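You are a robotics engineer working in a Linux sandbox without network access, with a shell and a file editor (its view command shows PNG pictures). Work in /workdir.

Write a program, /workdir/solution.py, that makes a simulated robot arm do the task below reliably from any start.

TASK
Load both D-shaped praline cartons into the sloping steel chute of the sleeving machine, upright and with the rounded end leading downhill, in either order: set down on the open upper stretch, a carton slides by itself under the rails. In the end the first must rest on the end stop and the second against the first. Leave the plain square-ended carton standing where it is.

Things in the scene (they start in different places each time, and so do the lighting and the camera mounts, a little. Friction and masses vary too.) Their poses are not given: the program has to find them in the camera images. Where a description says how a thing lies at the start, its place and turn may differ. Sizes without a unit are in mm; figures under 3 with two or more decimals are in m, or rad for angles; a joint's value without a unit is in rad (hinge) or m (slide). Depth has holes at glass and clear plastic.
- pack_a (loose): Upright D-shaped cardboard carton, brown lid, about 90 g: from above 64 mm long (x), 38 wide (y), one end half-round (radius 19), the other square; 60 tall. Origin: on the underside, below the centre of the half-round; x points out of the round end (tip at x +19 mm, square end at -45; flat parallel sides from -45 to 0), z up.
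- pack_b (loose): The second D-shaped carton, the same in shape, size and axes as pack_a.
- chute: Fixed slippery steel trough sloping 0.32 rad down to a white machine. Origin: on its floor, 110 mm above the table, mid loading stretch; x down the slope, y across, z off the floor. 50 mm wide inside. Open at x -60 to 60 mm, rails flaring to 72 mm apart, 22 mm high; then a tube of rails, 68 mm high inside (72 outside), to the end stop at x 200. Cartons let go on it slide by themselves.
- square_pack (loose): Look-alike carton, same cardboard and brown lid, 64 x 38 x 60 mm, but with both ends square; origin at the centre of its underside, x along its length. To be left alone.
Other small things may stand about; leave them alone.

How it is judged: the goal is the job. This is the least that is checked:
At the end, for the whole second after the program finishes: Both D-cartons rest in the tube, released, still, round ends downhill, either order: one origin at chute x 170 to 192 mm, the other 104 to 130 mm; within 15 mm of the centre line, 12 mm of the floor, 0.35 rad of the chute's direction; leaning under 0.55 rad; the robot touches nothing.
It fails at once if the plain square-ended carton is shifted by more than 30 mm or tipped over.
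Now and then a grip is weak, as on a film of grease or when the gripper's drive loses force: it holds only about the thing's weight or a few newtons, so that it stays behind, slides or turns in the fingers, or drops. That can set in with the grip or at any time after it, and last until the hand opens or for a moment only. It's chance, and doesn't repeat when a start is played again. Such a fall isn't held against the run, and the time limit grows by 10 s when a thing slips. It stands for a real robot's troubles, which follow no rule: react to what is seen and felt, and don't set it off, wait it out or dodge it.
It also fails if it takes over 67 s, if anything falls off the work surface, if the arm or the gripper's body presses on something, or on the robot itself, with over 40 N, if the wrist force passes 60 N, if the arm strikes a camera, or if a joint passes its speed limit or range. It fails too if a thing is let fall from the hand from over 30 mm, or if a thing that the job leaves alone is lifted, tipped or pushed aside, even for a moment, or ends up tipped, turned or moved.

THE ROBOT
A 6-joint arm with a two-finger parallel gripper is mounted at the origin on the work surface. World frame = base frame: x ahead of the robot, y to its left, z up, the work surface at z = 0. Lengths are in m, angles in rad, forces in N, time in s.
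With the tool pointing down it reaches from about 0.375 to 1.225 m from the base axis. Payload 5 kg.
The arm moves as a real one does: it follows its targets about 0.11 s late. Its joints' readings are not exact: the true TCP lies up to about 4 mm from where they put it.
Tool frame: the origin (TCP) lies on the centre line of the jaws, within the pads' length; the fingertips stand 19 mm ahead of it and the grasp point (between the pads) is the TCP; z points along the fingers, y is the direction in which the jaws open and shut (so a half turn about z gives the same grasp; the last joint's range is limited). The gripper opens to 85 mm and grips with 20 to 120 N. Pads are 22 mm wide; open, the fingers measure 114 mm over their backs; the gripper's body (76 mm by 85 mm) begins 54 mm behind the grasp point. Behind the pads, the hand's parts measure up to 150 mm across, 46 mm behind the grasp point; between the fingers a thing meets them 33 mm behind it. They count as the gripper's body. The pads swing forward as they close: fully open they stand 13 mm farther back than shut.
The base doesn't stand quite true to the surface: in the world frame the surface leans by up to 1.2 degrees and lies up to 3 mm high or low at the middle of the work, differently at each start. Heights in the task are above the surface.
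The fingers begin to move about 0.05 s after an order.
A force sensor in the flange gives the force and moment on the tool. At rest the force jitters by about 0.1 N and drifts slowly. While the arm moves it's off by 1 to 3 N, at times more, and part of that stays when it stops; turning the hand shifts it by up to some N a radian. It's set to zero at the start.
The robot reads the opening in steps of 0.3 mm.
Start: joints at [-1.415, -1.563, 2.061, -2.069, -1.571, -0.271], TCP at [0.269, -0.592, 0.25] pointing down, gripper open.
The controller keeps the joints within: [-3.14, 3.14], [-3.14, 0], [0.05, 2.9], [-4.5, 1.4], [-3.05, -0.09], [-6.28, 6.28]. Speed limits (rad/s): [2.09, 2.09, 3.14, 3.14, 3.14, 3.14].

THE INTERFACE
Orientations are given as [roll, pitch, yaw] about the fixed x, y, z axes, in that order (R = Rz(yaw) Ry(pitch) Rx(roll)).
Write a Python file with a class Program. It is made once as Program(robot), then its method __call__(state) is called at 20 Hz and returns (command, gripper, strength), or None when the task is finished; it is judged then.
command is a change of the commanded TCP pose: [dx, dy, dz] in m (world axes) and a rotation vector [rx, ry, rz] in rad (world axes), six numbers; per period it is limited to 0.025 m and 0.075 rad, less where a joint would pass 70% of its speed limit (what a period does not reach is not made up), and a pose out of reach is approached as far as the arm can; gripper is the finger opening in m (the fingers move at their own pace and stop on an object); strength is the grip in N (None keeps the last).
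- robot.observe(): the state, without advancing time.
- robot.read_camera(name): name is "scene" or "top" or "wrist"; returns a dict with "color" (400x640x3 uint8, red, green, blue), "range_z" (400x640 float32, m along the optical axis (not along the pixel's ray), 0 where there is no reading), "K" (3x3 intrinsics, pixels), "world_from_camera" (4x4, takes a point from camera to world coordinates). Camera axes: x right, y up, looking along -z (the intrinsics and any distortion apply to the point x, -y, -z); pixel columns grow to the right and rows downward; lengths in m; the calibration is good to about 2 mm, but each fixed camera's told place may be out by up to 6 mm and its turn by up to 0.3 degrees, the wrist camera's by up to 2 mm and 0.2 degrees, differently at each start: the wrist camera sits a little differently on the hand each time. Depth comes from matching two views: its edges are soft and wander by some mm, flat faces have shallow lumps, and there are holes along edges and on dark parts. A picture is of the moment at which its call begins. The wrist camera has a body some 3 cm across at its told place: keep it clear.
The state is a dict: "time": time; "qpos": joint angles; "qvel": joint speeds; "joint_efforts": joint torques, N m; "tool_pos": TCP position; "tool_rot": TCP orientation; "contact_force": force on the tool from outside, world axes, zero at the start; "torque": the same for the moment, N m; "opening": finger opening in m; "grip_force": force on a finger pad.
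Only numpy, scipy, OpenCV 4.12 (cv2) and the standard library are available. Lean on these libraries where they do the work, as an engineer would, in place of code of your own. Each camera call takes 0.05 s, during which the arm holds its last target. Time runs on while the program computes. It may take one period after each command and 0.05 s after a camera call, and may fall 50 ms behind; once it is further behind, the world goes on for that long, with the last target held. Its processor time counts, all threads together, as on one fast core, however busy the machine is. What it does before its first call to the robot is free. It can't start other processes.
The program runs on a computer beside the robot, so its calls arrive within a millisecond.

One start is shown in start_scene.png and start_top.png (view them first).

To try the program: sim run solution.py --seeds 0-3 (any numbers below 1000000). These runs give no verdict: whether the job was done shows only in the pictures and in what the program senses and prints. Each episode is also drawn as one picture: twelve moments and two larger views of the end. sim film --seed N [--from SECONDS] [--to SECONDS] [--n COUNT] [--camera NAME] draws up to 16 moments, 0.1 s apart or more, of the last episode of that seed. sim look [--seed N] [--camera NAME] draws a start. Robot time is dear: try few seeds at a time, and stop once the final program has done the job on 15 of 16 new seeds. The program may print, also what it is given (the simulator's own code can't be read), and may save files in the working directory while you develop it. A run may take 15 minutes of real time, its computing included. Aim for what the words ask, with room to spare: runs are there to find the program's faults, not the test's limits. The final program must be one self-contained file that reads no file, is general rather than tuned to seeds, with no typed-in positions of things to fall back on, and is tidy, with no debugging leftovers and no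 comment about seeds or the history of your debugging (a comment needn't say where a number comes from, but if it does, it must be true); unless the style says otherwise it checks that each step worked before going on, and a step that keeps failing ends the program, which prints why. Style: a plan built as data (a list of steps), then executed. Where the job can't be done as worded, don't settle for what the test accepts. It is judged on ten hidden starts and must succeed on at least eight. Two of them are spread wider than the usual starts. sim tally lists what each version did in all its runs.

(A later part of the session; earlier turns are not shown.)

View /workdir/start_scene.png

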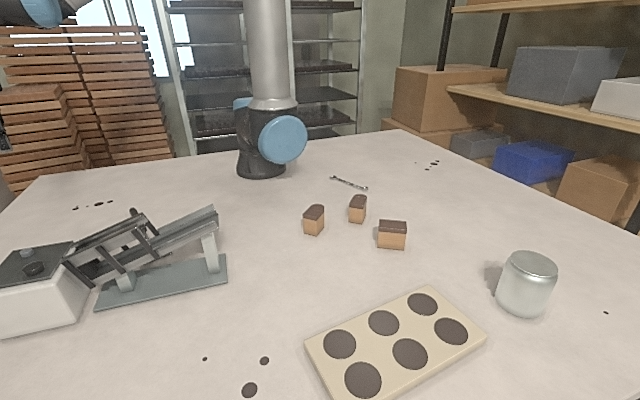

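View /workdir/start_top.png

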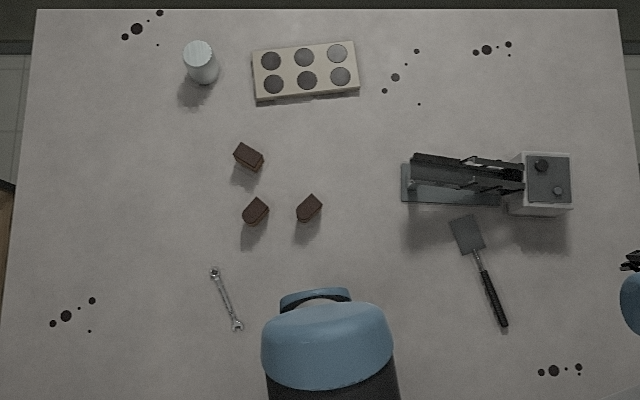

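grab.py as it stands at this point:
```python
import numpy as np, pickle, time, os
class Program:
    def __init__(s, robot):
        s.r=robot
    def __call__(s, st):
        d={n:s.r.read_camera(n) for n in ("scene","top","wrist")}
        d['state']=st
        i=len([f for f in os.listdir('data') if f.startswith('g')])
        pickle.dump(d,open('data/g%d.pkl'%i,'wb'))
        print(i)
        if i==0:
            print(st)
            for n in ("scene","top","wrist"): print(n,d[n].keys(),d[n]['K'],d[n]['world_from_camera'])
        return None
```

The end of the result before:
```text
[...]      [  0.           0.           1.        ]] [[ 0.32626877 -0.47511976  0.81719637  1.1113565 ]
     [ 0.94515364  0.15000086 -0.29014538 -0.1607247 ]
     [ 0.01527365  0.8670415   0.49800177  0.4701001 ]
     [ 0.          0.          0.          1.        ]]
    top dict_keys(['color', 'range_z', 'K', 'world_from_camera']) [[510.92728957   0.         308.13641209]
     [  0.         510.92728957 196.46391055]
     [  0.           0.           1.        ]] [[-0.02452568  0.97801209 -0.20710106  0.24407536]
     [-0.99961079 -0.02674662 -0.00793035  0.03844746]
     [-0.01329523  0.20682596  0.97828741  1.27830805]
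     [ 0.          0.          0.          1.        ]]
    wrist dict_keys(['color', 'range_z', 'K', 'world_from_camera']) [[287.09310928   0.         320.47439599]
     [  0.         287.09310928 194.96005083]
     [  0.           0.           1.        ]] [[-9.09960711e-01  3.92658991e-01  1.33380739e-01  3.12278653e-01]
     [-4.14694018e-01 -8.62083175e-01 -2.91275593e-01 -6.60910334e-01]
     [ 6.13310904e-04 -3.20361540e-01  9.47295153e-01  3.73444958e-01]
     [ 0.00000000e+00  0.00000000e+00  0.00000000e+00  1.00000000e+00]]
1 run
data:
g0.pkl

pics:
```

```bash
cd /workdir; sim run grab.py --seeds 1-11 | grep -v peaks | tr '\n' ' '; ls data pics; cat > v.py <<'E'
import pickle,numpy as np,cv2
D=[pickle.load(open(f'data/g{i}.pkl','rb')) for i in range(12)]
for n in ('top','scene'):
    im=[d[n]['color'][...,::-1] for d in D]
    cv2.imwrite(f'{n}_all.png',np.vstack([np.hstack(im[i:i+3]) for i in range(0,12,3)]))
for d in D: print(d['top']['world_from_camera'][:3,3],d['scene']['world_from_camera'][:3,3],d['top']['K'][0,0],d['scene']['K'][0,0],d['wrist']['K'][0,0], d['wrist']['world_from_camera'][:3,3])
E
python3 v.py
```

View /workdir/top_all.png

View /workdir/scene_all.png

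```text
seed 1: ran (1.45 s)   printed:     3 seed 2: ran (1.45 s)   printed:     2 seed 3: ran (1.45 s)   printed:     1 seed 4: ran (1.45 s)   printed:     4 seed 5: ran (1.45 s)   printed:     6 seed 6: ran (1.45 s)   printed:     7 seed 7: ran (1.45 s)   printed:     5 seed 8: ran (1.45 s)   printed:     8 seed 9: ran (1.45 s)   printed:     9 seed 10: ran (1.45 s)   printed:     10 seed 11: ran (1.45 s)   printed:     11 11 run data:
g0.pkl
g1.pkl
g10.pkl
g11.pkl
g2.pkl
g3.pkl
g4.pkl
g5.pkl
g6.pkl
g7.pkl
g8.pkl
g9.pkl

pics:
[0.24407536 0.03844746 1.27830805] [ 1.1113565 -0.1607247  0.4701001] 510.92728957170453 309.67588248538425 287.0931092807938 [ 0.31227865 -0.66091033  0.37344496]
[0.22479323 0.05592663 1.29566543] [ 1.12056673 -0.16741443  0.46612408] 510.92728957170453 309.67588248538425 287.0931092807938 [ 0.31227861 -0.66091101  0.37344368]
[0.23297789 0.0621473  1.3007453 ] [ 1.1288903 -0.1556354  0.4545455] 510.92728957170453 309.67588248538425 287.0931092807938 [ 0.31227857 -0.66091139  0.37344307]
[0.24764552 0.06467444 1.30079688] [ 1.12103407 -0.17642449  0.42139384] 510.92728957170453 309.67588248538425 287.0931092807938 [ 0.31227976 -0.66090986  0.3734434 ]
[0.24250302 0.0547466  1.30615062] [ 1.13264683 -0.13806864  0.45290197] 510.92728957170453 309.67588248538425 287.0931092807938 [ 0.3122807  -0.66090882  0.37344312]
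[0.21092968 0.03303266 1.27939107] [ 1.10136645 -0.17969649  0.43437127] 510.92728957170453 309.67588248538425 287.0931092807938 [ 0.3122818  -0.66090876  0.37344091]
[0.23655706 0.05296747 1.2871187 ] [ 1.11768394 -0.17547095  0.45085242] 510.92728957170453 309.67588248538425 287.0931092807938 [ 0.31227778 -0.66091189  0.37344391]
[0.28167922 0.04459724 1.29565911] [ 1.11940477 -0.16287492  0.45529858] 510.92728957170453 309.67588248538425 287.0931092807938 [ 0.31227958 -0.66091017  0.37344335]
[0.26708282 0.07386618 1.29394091] [ 1.14746318 -0.15554821  0.42623323] 510.92728957170453 309.67588248538425 287.0931092807938 [ 0.31227867 -0.66091184  0.37344203]
[0.25401194 0.07185979 1.30392689] [ 1.12462274 -0.14531549  0.43499237] 510.92728957170453 309.67588248538425 287.0931092807938 [ 0.31227906 -0.66090905  0.37344637]
[0.28073951 0.04360208 1.31141976] [ 1.12046414 -0.15398842  0.44554986] 510.92728957170453 309.67588248538425 287.0931092807938 [ 0.31227906 -0.6609098   0.37344503]
[0.22294949 0.06366771 1.30262671] [ 1.10237609 -0.13606629  0.45851733] 510.92728957170453 309.67588248538425 287.0931092807938 [ 0.31228059 -0.66090993  0.37344137]
```

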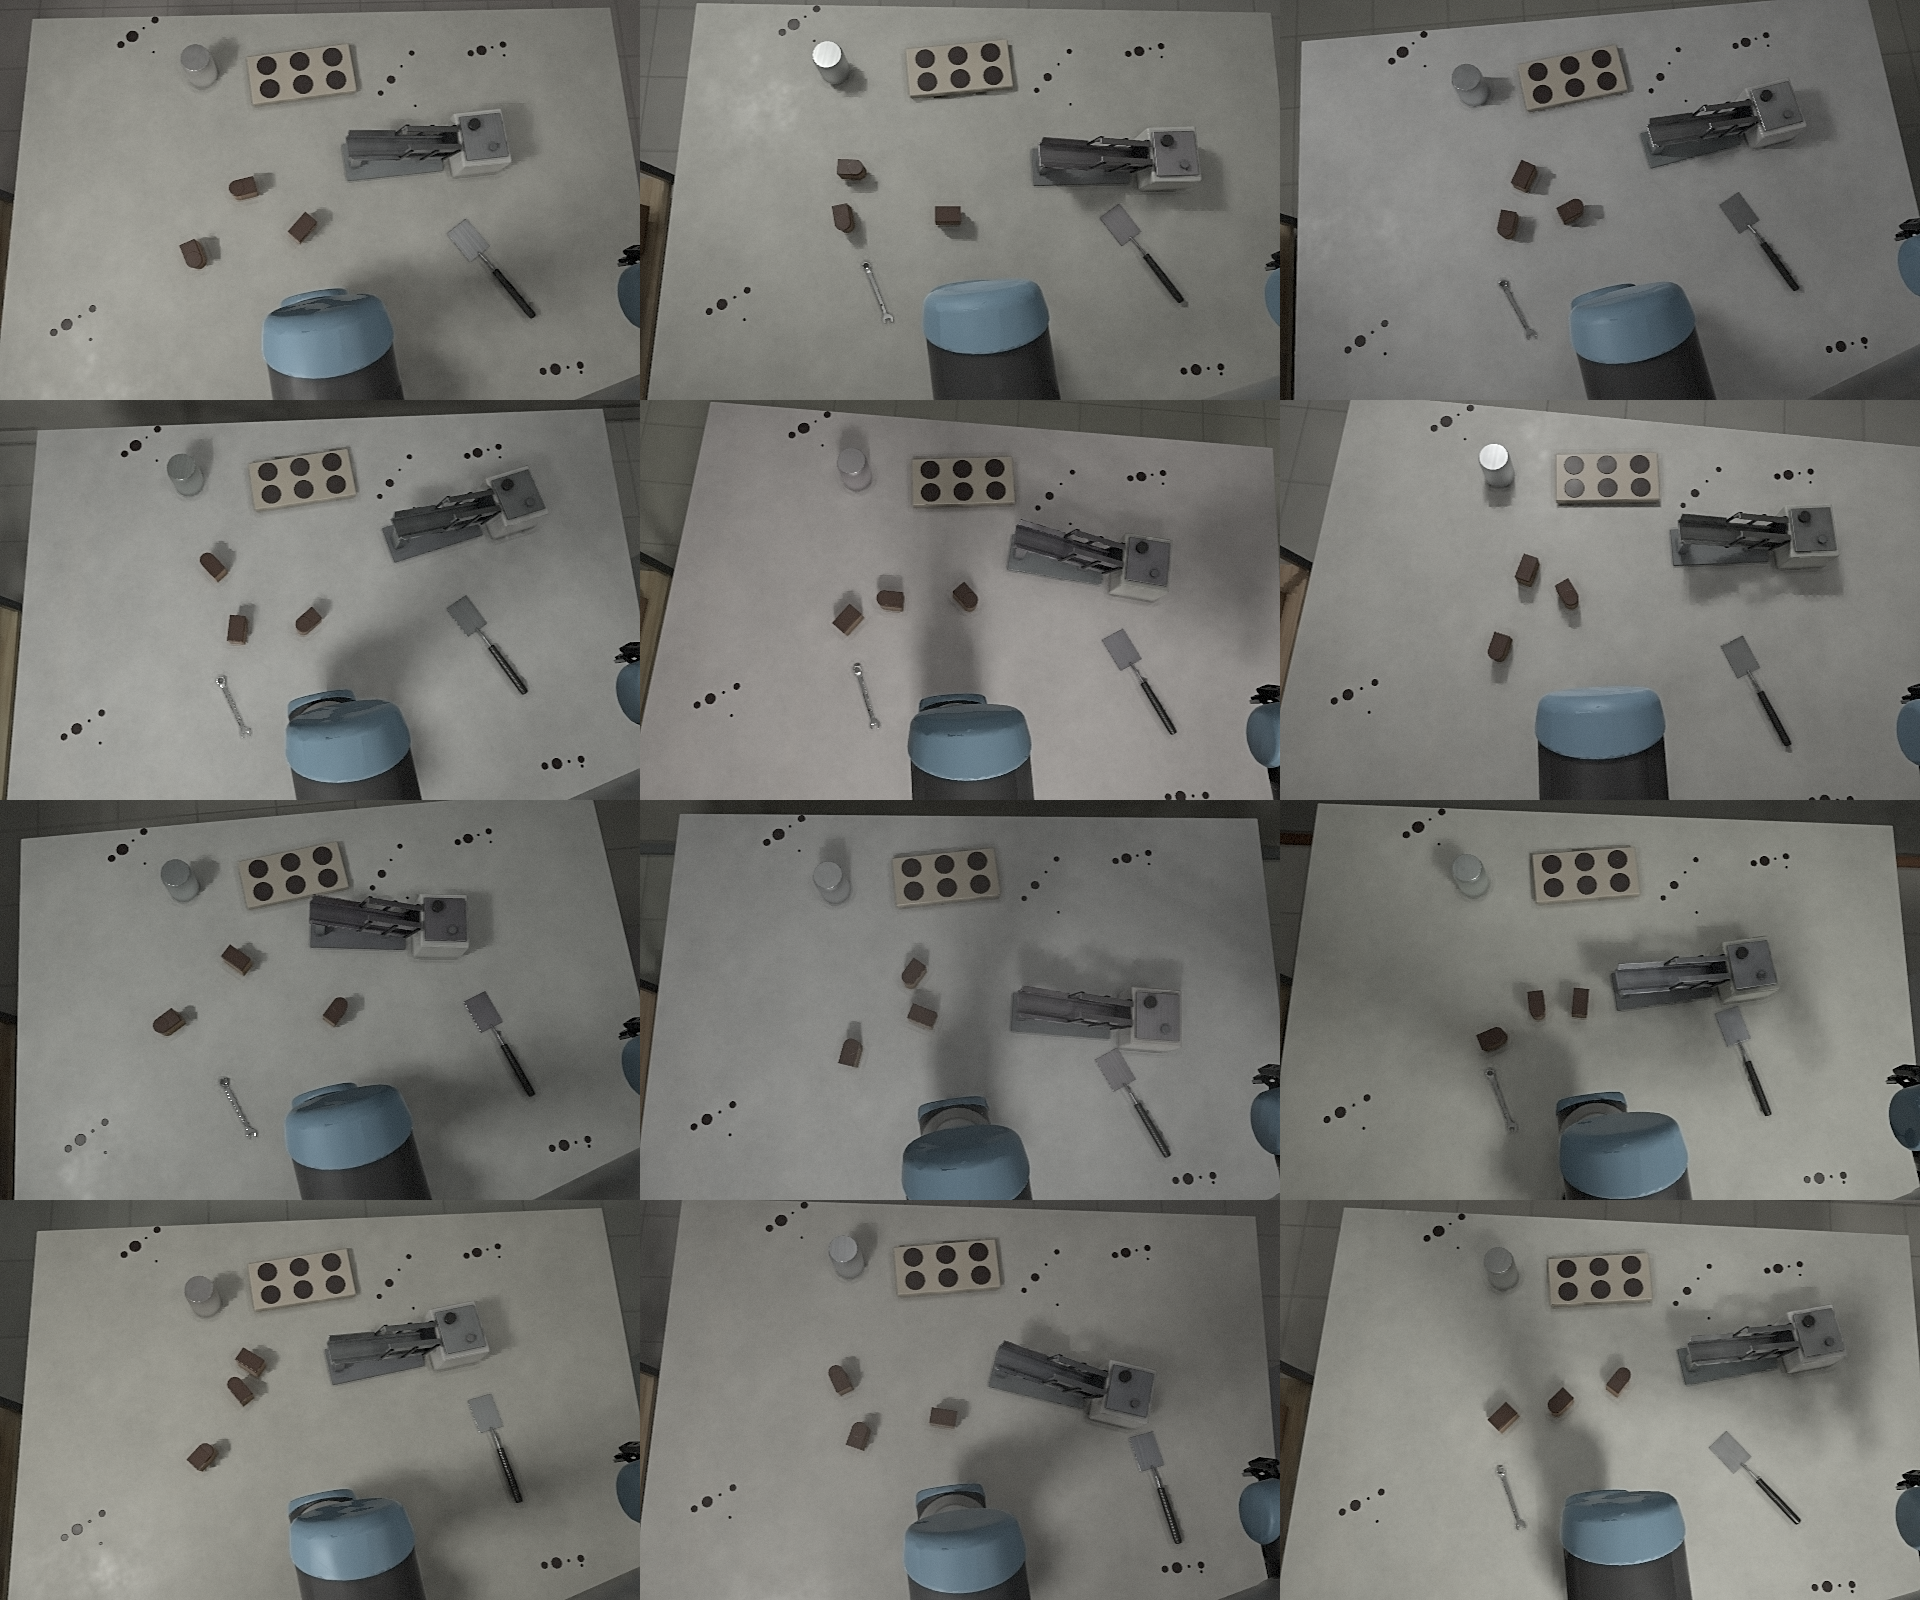

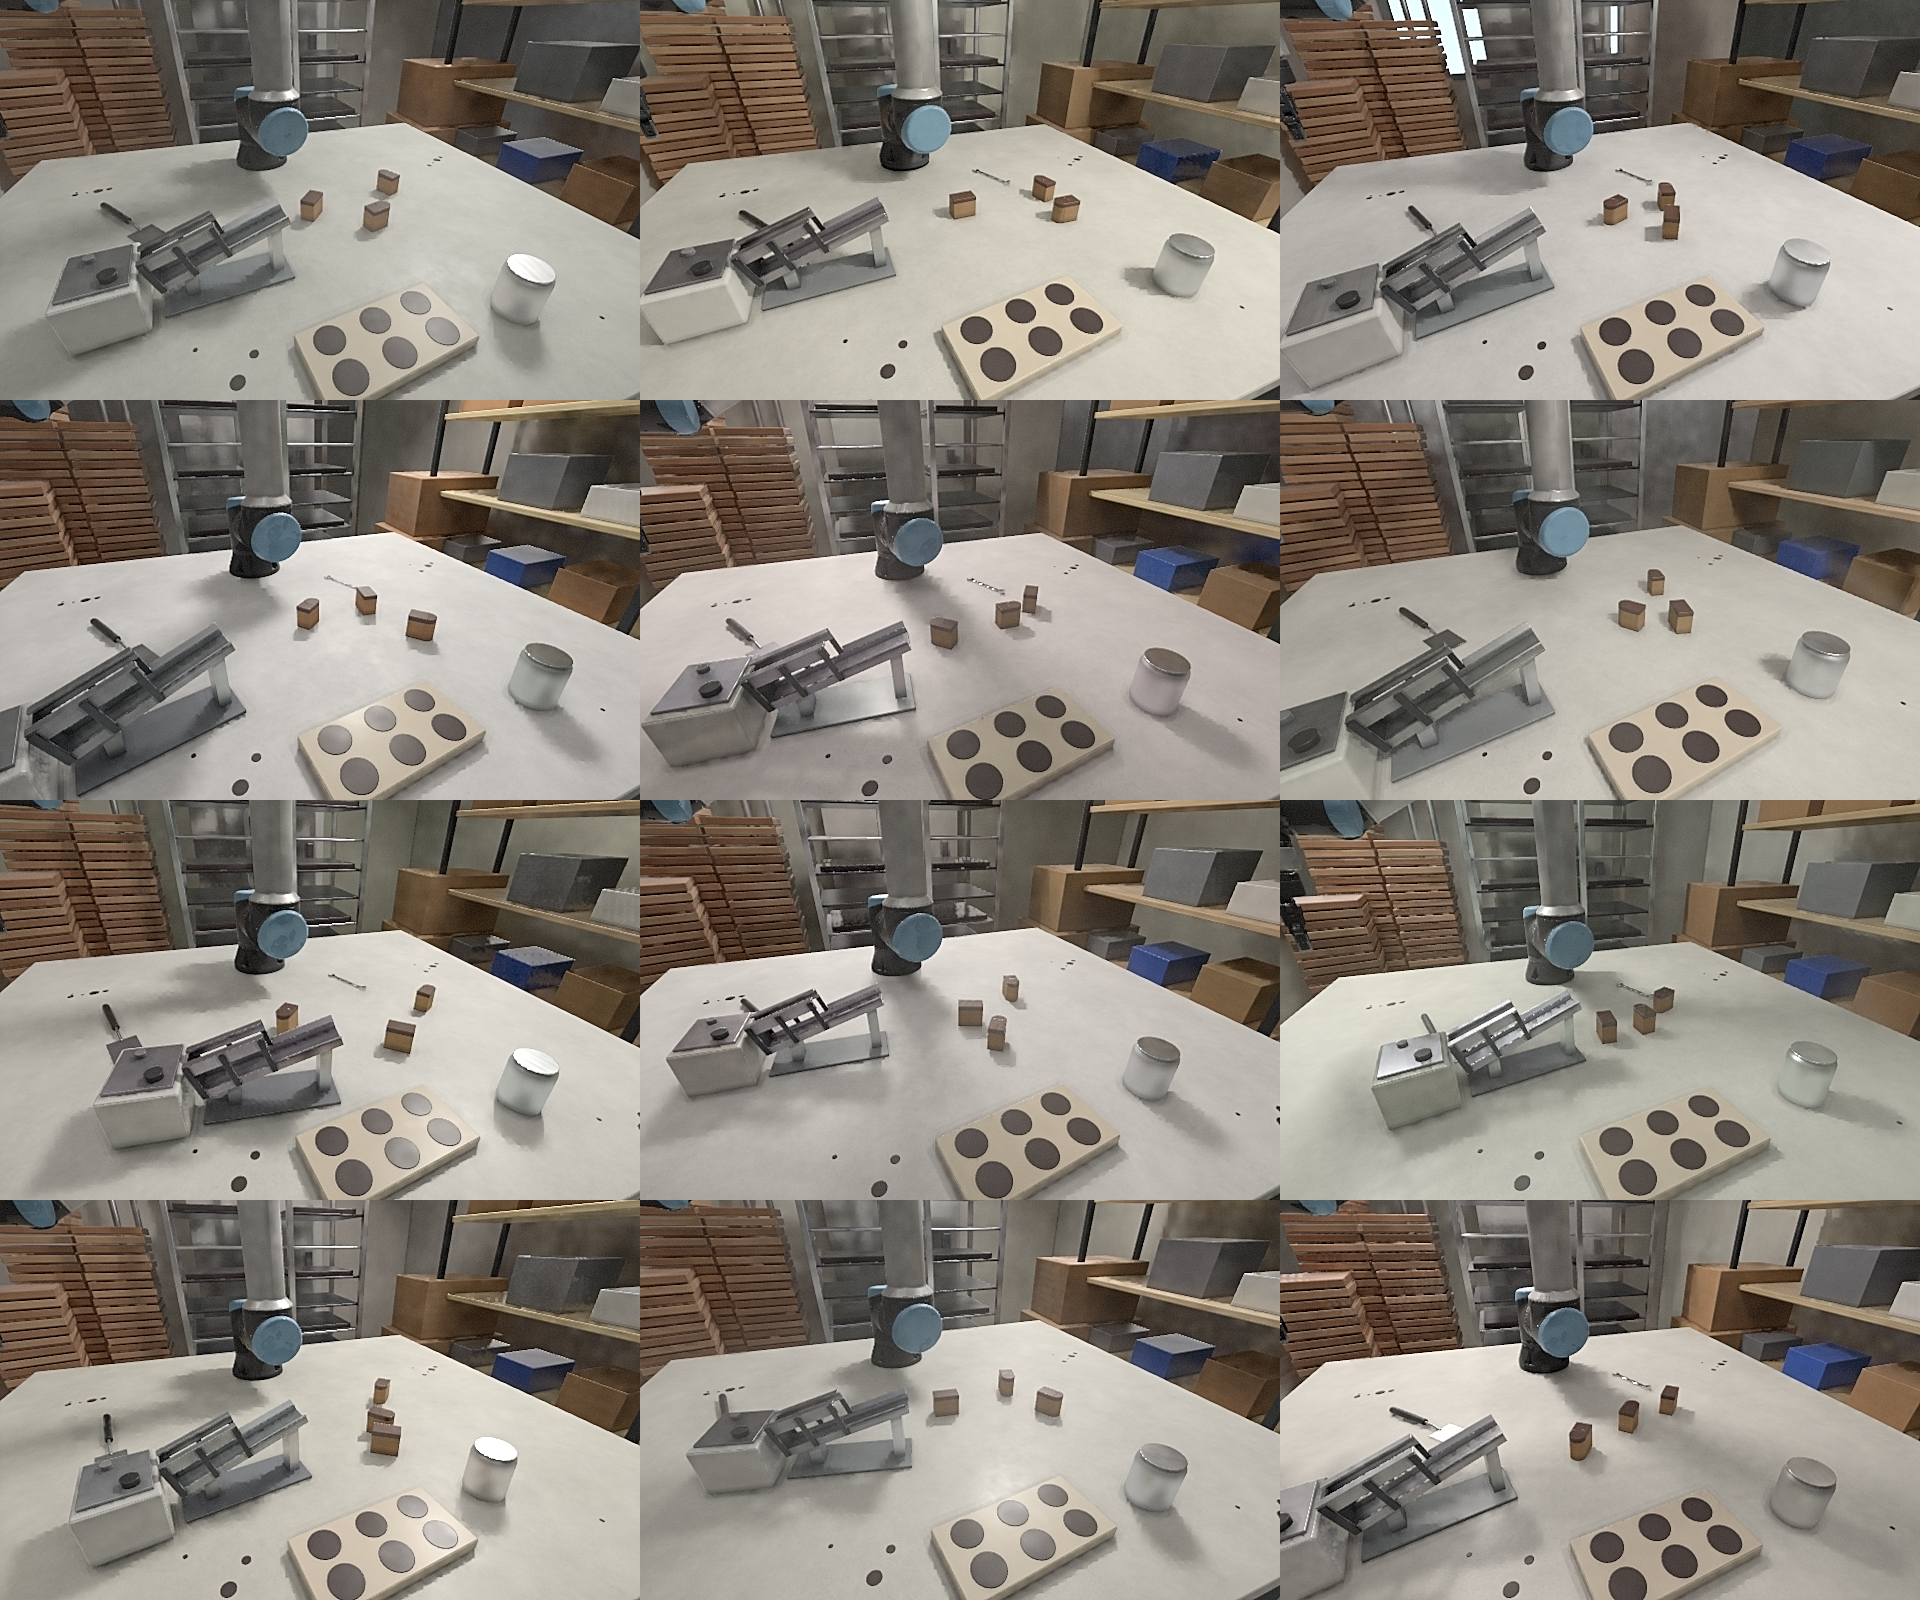

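```bash
cd /workdir; cat > u.py <<'E'
import pickle,numpy as np,cv2
def cloud(c):
    z=c['range_z'];K=c['K'];T=c['world_from_camera']
    v,u=np.mgrid[:400,:640]
    p=np.stack([(u-K[0,2])/K[0,0]*z,-(v-K[1,2])/K[1,1]*z,-z],-1)
    return p@T[:3,:3].T+T[:3,3], z>0
def hm(c,lo=-0.01,hi=0.2):
    P,ok=cloud(c)
    im=cv2.applyColorMap(np.clip((P[...,2]-lo)/(hi-lo)*255,0,255).astype(np.uint8),cv2.COLORMAP_TURBO)
    im[~ok]=0
    return im
E
python3 -c "
from u import *
rows=[]
for i in (0,9):
    d=pickle.load(open(f'data/g{i}.pkl','rb'))
    rows.append(np.hstack([cv2.resize(hm(d['top'])[60:290,160:560],None,fx=2.4,fy=2.4,interpolation=0),cv2.resize(hm(d['scene'])[150:380,30:430],None,fx=2.4,fy=2.4,interpolation=0)]))
rows.append(np.hstack([d['wrist']['color'][...,::-1],hm(d['wrist'],0,0.3),hm(d['top'],-0.02,0.02)]))
cv2.imwrite('a.png',np.vstack(rows))
"
```

View /workdir/a.png

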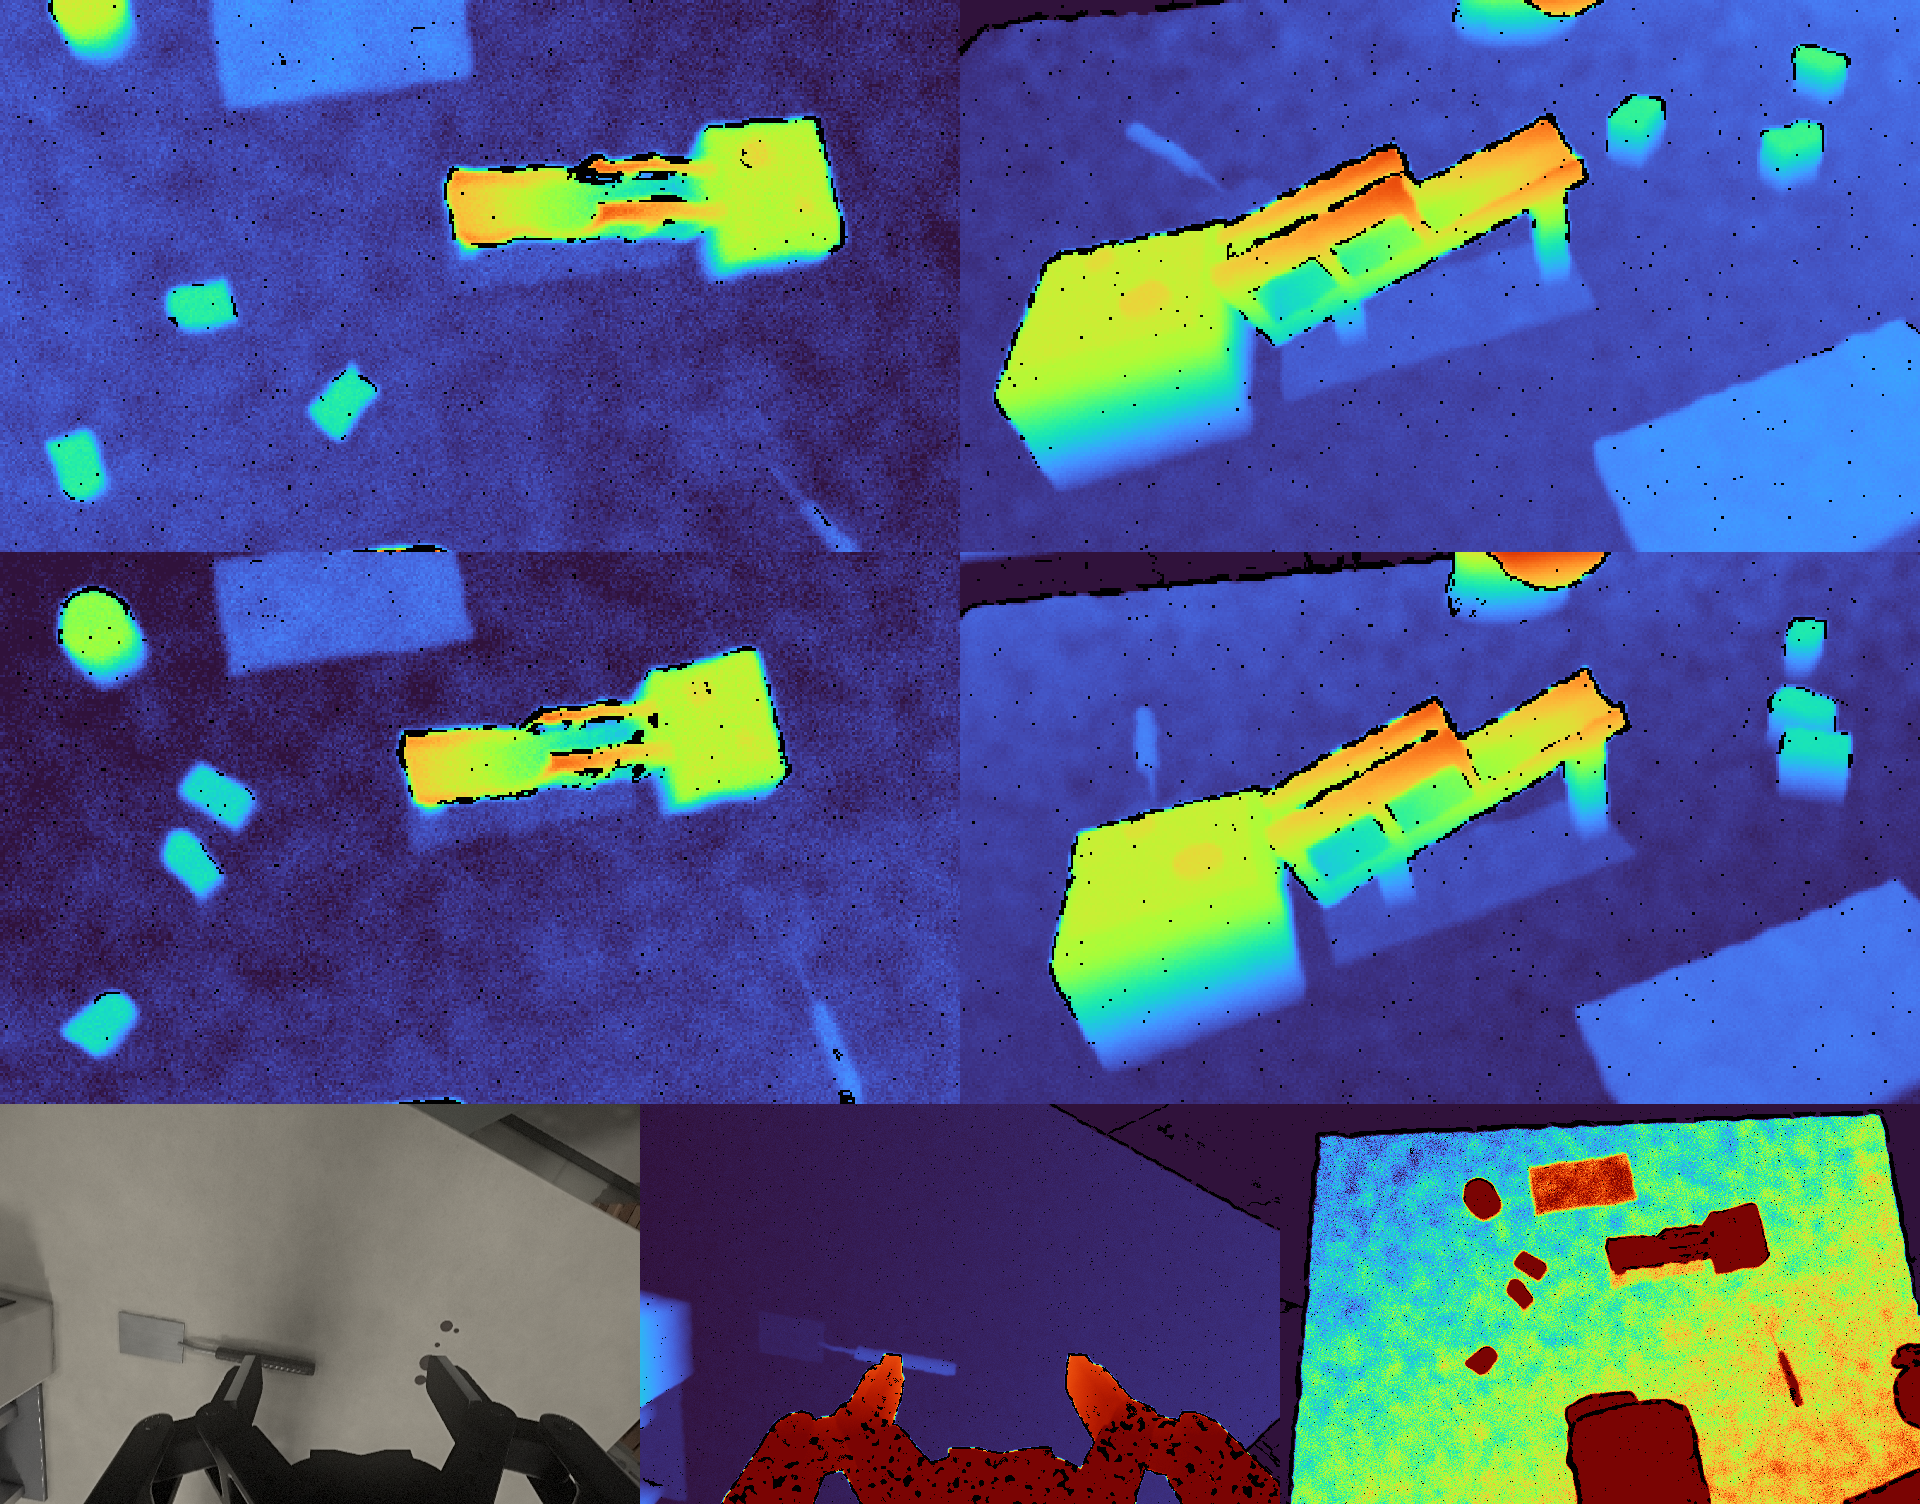

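```bash
cd /workdir; cat > ex.py <<'E'
import numpy as np, pickle, cv2
from scipy.spatial.transform import Rotation as Ro
def cloud(c):
    z=c['range_z'];K=c['K'];T=c['world_from_camera']
    v,u=np.mgrid[:400,:640]
    p=np.stack([(u-K[0,2])/K[0,0]*z,-(v-K[1,2])/K[1,1]*z,-z],-1)
    return p@T[:3,:3].T+T[:3,3], z>0
def down(yaw): return Ro.from_euler('xyz',[np.pi,0,yaw])
class Program:
    def __init__(s, robot):
        s.r=robot; s.g=s.run()
    def __call__(s, st):
        s.st=st
        return next(s.g,None)
    def move(s,p,R):
        dp=p-s.p; dr=(R*s.R.inv()).as_rotvec()
        n=int(max(np.linalg.norm(dp)/0.018,np.linalg.norm(dr)/0.06)*1.5)+2
        u=np.linspace(0,1,n+1);u=3*u*u-2*u**3
        for d in np.diff(u): yield np.r_[dp*d,dr*d],0.085,40
        s.p,s.R=p,R
        e=[]
        for i in range(10):
            e.append(np.linalg.norm(s.st['tool_pos']-p)*1e3); yield np.zeros(6),0.085,40
        print(np.round(e,1),s.st['qpos'].round(2),s.st['contact_force'].round(2))
    def run(s):
        s.p=s.st['tool_pos'];s.R=Ro.from_euler('xyz',s.st['tool_rot'])
        top=s.r.read_camera('top');P,ok=cloud(top)
        m=ok&(P[...,2]>0.04)&(P[...,2]<0.22)&(P[...,0]>0.3)
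        n,l,stt,_=cv2.connectedComponentsWithStats(m.astype(np.uint8))
        k=1+np.argmax(stt[1:,4]);Q=P[l==k][:,:2];c=Q.mean(0)
        a=np.linalg.svd(Q-c,full_matrices=False)[2][0]
        if a[1]>0:a=-a
        o=c+a*(((Q-c)@a).min()+0.07);yaw=np.arctan2(a[1],a[0])
        out={'top':top,'o':o,'yaw':yaw,'v':[]}
        def snap(): out['v'].append((s.r.read_camera('wrist'),s.st))
        yield from s.move(np.r_[s.p[:2],0.3],s.R)
        yield from s.move(np.r_[o+a*0.03,0.27],down(yaw));snap()
        yield from s.move(np.r_[o,0.23],down(yaw)*Ro.from_rotvec([0,-0.32,0]));snap()
        yield from s.move(np.r_[o+a*0.03,0.27],down(yaw+1.57));snap()
        yield from s.move(np.r_[o+a*0.03,0.27],down(yaw+3.14));snap()
        for k in range(1,n):
            Q=P[l==k]
            if 200<len(Q)<900 and Q[:,2].max()<0.09:
                yield from s.move(np.r_[Q[:,:2].mean(0),0.25],down(0))
                yield from s.move(np.r_[Q[:,:2].mean(0),0.16],down(0));snap()
        pickle.dump(out,open('data/e%d.pkl'%int(abs(o[0]*1e4)),'wb'))
E
sim run ex.py --seeds 9-9; ls data pics; python3 -c "
from u import *
import glob
d=pickle.load(open(glob.glob('data/e*')[0],'rb'))
im=[np.vstack([c['color'][...,::-1],hm(c)]) for c,s in d['v']]
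cv2.imwrite('a.png',np.vstack([np.hstack(im[:3]),np.hstack(im[3:6])]))
"
```

View /workdir/a.png

```text
seed 9: ran (19.75 s)
  peaks (forces smoothed over 0.04 s; joint_speed as a share of its limit): {'wrist_N': 2.2, 'joint_speed': 0.47}
  printed:
    [15.   7.   2.6  0.8  0.3  0.1  0.1  0.   0.   0. ] [-1.42 -1.6   2.   -1.97 -1.57 -0.27] [ 0.07  0.06 -0.9 ]
    [3.9 1.8 0.8 0.3 0.1 0.  0.  0.  0.  0. ] [-0.44 -1.62  2.07 -2.03 -1.57  1.02] [-0.83 -1.62 -0.27]
    [6.5 3.1 1.3 0.6 0.3 0.2 0.1 0.1 0.  0. ] [-0.51 -1.56  2.08 -1.9  -1.31  0.92] [-0.24 -1.9  -1.2 ]
    [0.5 0.2 0.1 0.  0.  0.  0.  0.  0.  0. ] [-0.44 -1.62  2.07 -2.03 -1.57 -0.55] [-1.67  4.69 -0.87]
    [0. 0. 0. 0. 0. 0. 0. 0. 0. 0.] [-0.44 -1.62  2.07 -2.03 -1.57 -2.12] [-7.92  3.66 -0.16]
    [2.6 1.2 0.5 0.2 0.1 0.  0.  0.  0.  0. ] [ 0.04 -1.57  2.07 -2.07 -1.57  0.04] [-1.44  3.87 -0.23]
    [14.3  6.5  2.5  0.8  0.3  0.1  0.1  0.   0.   0. ] [ 0.04 -1.48  2.16 -2.25 -1.57  0.04] [-1.54  3.7  -0.26]
    [13.6  6.4  2.6  1.   0.4  0.2  0.1  0.   0.   0. ] [ 0.1  -1.67  2.17 -2.06 -1.57  0.1 ] [-1.27  4.05  0.19]
    [14.3  6.5  2.6  0.9  0.3  0.1  0.1  0.   0.   0. ] [ 0.1  -1.57  2.26 -2.26 -1.57  0.1 ] [-1.51  4.49  0.04]
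    [9.1 4.3 1.8 0.7 0.2 0.1 0.  0.  0.  0. ] [ 0.35 -1.85  2.3  -2.02 -1.57  0.35] [-1.03  3.52 -0.35]
    [14.3  6.5  2.5  0.9  0.3  0.1  0.1  0.   0.   0. ] [ 0.35 -1.74  2.41 -2.24 -1.57  0.35] [-1.14  4.18  0.32]
seed 9 drawn, picture: /workdir/pics/film_13_9.png
1 run
data:
e6182.pkl
g0.pkl
g1.pkl
g10.pkl
g11.pkl
g2.pkl
g3.pkl
g4.pkl
g5.pkl
g6.pkl
g7.pkl
g8.pkl
g9.pkl

pics:
film_13_9.png
```

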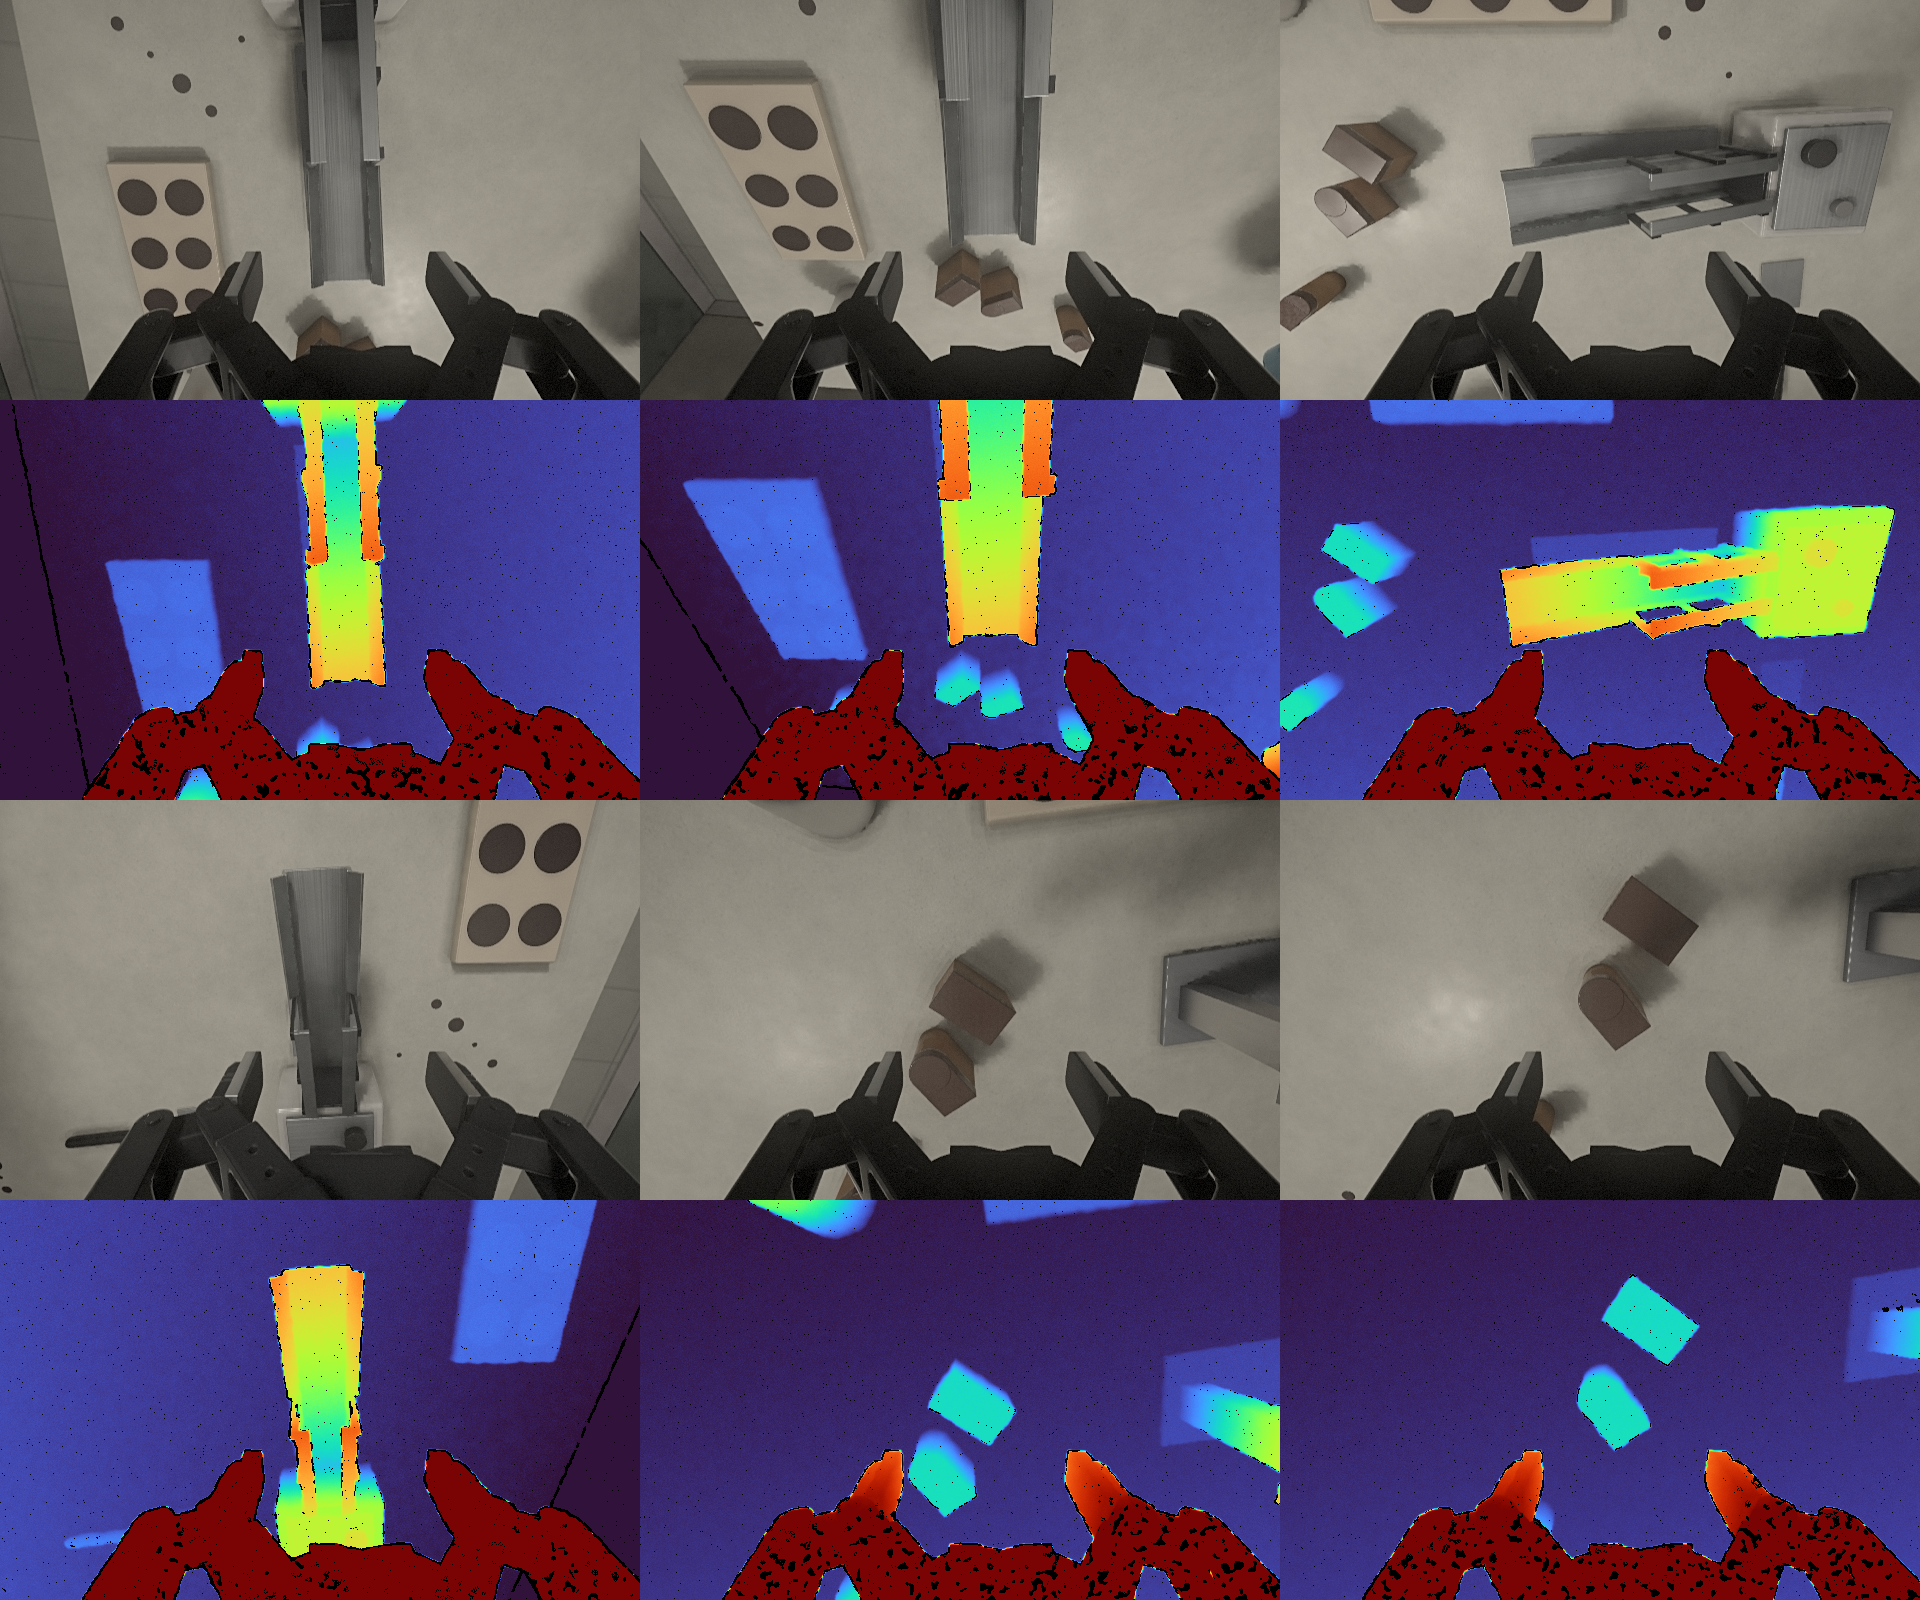

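```bash
cd /workdir; cat > a.py <<'E'
from u import *
from scipy.spatial.transform import Rotation as Ro
d=pickle.load(open('data/e6182.pkl','rb'))
def plot(pts,ax,lim,s=4):
    W,H=int((lim[1]-lim[0])*s),int((lim[3]-lim[2])*s)
    im=np.full((H,W,3),255,np.uint8)
    for g in range(-300,400,10):
        c=(150,150,150) if g%50==0 else (225,225,225)
        cv2.line(im,(int((g-lim[0])*s),0),(int((g-lim[0])*s),H),c);cv2.line(im,(0,int((lim[3]-g)*s)),(W,int((lim[3]-g)*s)),c)
    for p,c in zip(pts,[(255,0,0),(0,160,0),(0,0,255),(0,0,0)]):
        u=((p[:,ax[0]]*1e3-lim[0])*s).astype(int);v=((lim[3]-p[:,ax[1]]*1e3)*s).astype(int)
        m=(u>=0)&(u<W)&(v>=0)&(v<H);im[v[m],u[m]]=c
    return im
if __name__=='__main__':
  R=(Ro.from_euler('z',d['yaw'])*Ro.from_euler('y',0.32)).as_matrix();o=np.r_[d['o'],0.11]
  pts=[]
  for c,s in d['v'][:4]:
    P,ok=cloud(c);p=(P[ok]-o)@R;pts.append(p[(abs(p[:,1])<0.08)&(P[ok][:,2]>0.02)])
  a=plot(pts,(0,2),(-100,360,-40,130))
  b=plot([p[(p[:,2]>-0.01)&(p[:,2]<0.1)] for p in pts],(0,1),(-100,360,-70,70))
  c1=plot([p[abs(p[:,0])<0.02] for p in pts],(1,2),(-55,60,-20,90))
  c2=plot([p[abs(p[:,0]-0.12)<0.02] for p in pts],(1,2),(-55,60,-20,90))
  fs=[]
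  for c,s in d['v'][:3]:
    P,ok=cloud(c);p=(P[ok]-s['tool_pos'])@Ro.from_euler('xyz',s['tool_rot']).as_matrix();fs.append(p[p[:,2]<0.03])
  c3=plot(fs,(1,2),(-115,115,-80,30))
  cv2.imwrite('a.png',np.vstack([a,b,np.hstack([c1,c2,c3])]))
  def fk(q):
    T=np.eye(4)
    for t,dd,aa,al in zip(q,[.1807,0,0,.17415,.11985,.11655],[0,-.6127,-.57155,0,0,0],[np.pi/2,0,0,np.pi/2,-np.pi/2,0]):
        c,s,ca,sa=np.cos(t),np.sin(t),np.cos(al),np.sin(al)
        T=T@np.array([[c,-s*ca,s*sa,aa*c],[s,c*ca,-c*sa,aa*s],[0,sa,ca,dd],[0,0,0,1]])
    return np.diag([-1,-1,1,1])@T
  for c,s in d['v']:
    T=np.eye(4);T[:3,:3]=Ro.from_euler('xyz',s['tool_rot']).as_matrix();T[:3,3]=s['tool_pos']
    X=np.linalg.inv(fk(s['qpos']))@T
    print(X[:3,3].round(4),Ro.from_matrix(X[:3,:3]).as_rotvec().round(3),(np.linalg.inv(T)@c['world_from_camera'])[:3,3].round(4))
E
python3 a.py
```

View /workdir/a.png

```text
[4.000e-04 1.000e-04 1.536e-01] [ 0.    -0.    -1.571] [ 0.0809 -0.0107 -0.1231]
[0.0004 0.0003 0.1536] [ 0.    -0.    -1.571] [ 0.0809 -0.0107 -0.1231]
[-1.000e-04  4.000e-04  1.536e-01] [-0.     0.    -1.571] [ 0.0809 -0.0107 -0.1231]
[-4.000e-04 -1.000e-04  1.536e-01] [-0.    -0.    -1.571] [ 0.0809 -0.0107 -0.1231]
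[0.0002 0.0002 0.1535] [ 0.     0.    -1.571] [ 0.0809 -0.0107 -0.1231]
[0.0002 0.0003 0.1535] [ 0.    -0.    -1.571] [ 0.0809 -0.0107 -0.1231]
[0.0003 0.0003 0.1535] [ 0.    -0.    -1.571] [ 0.0809 -0.0107 -0.1231]
```

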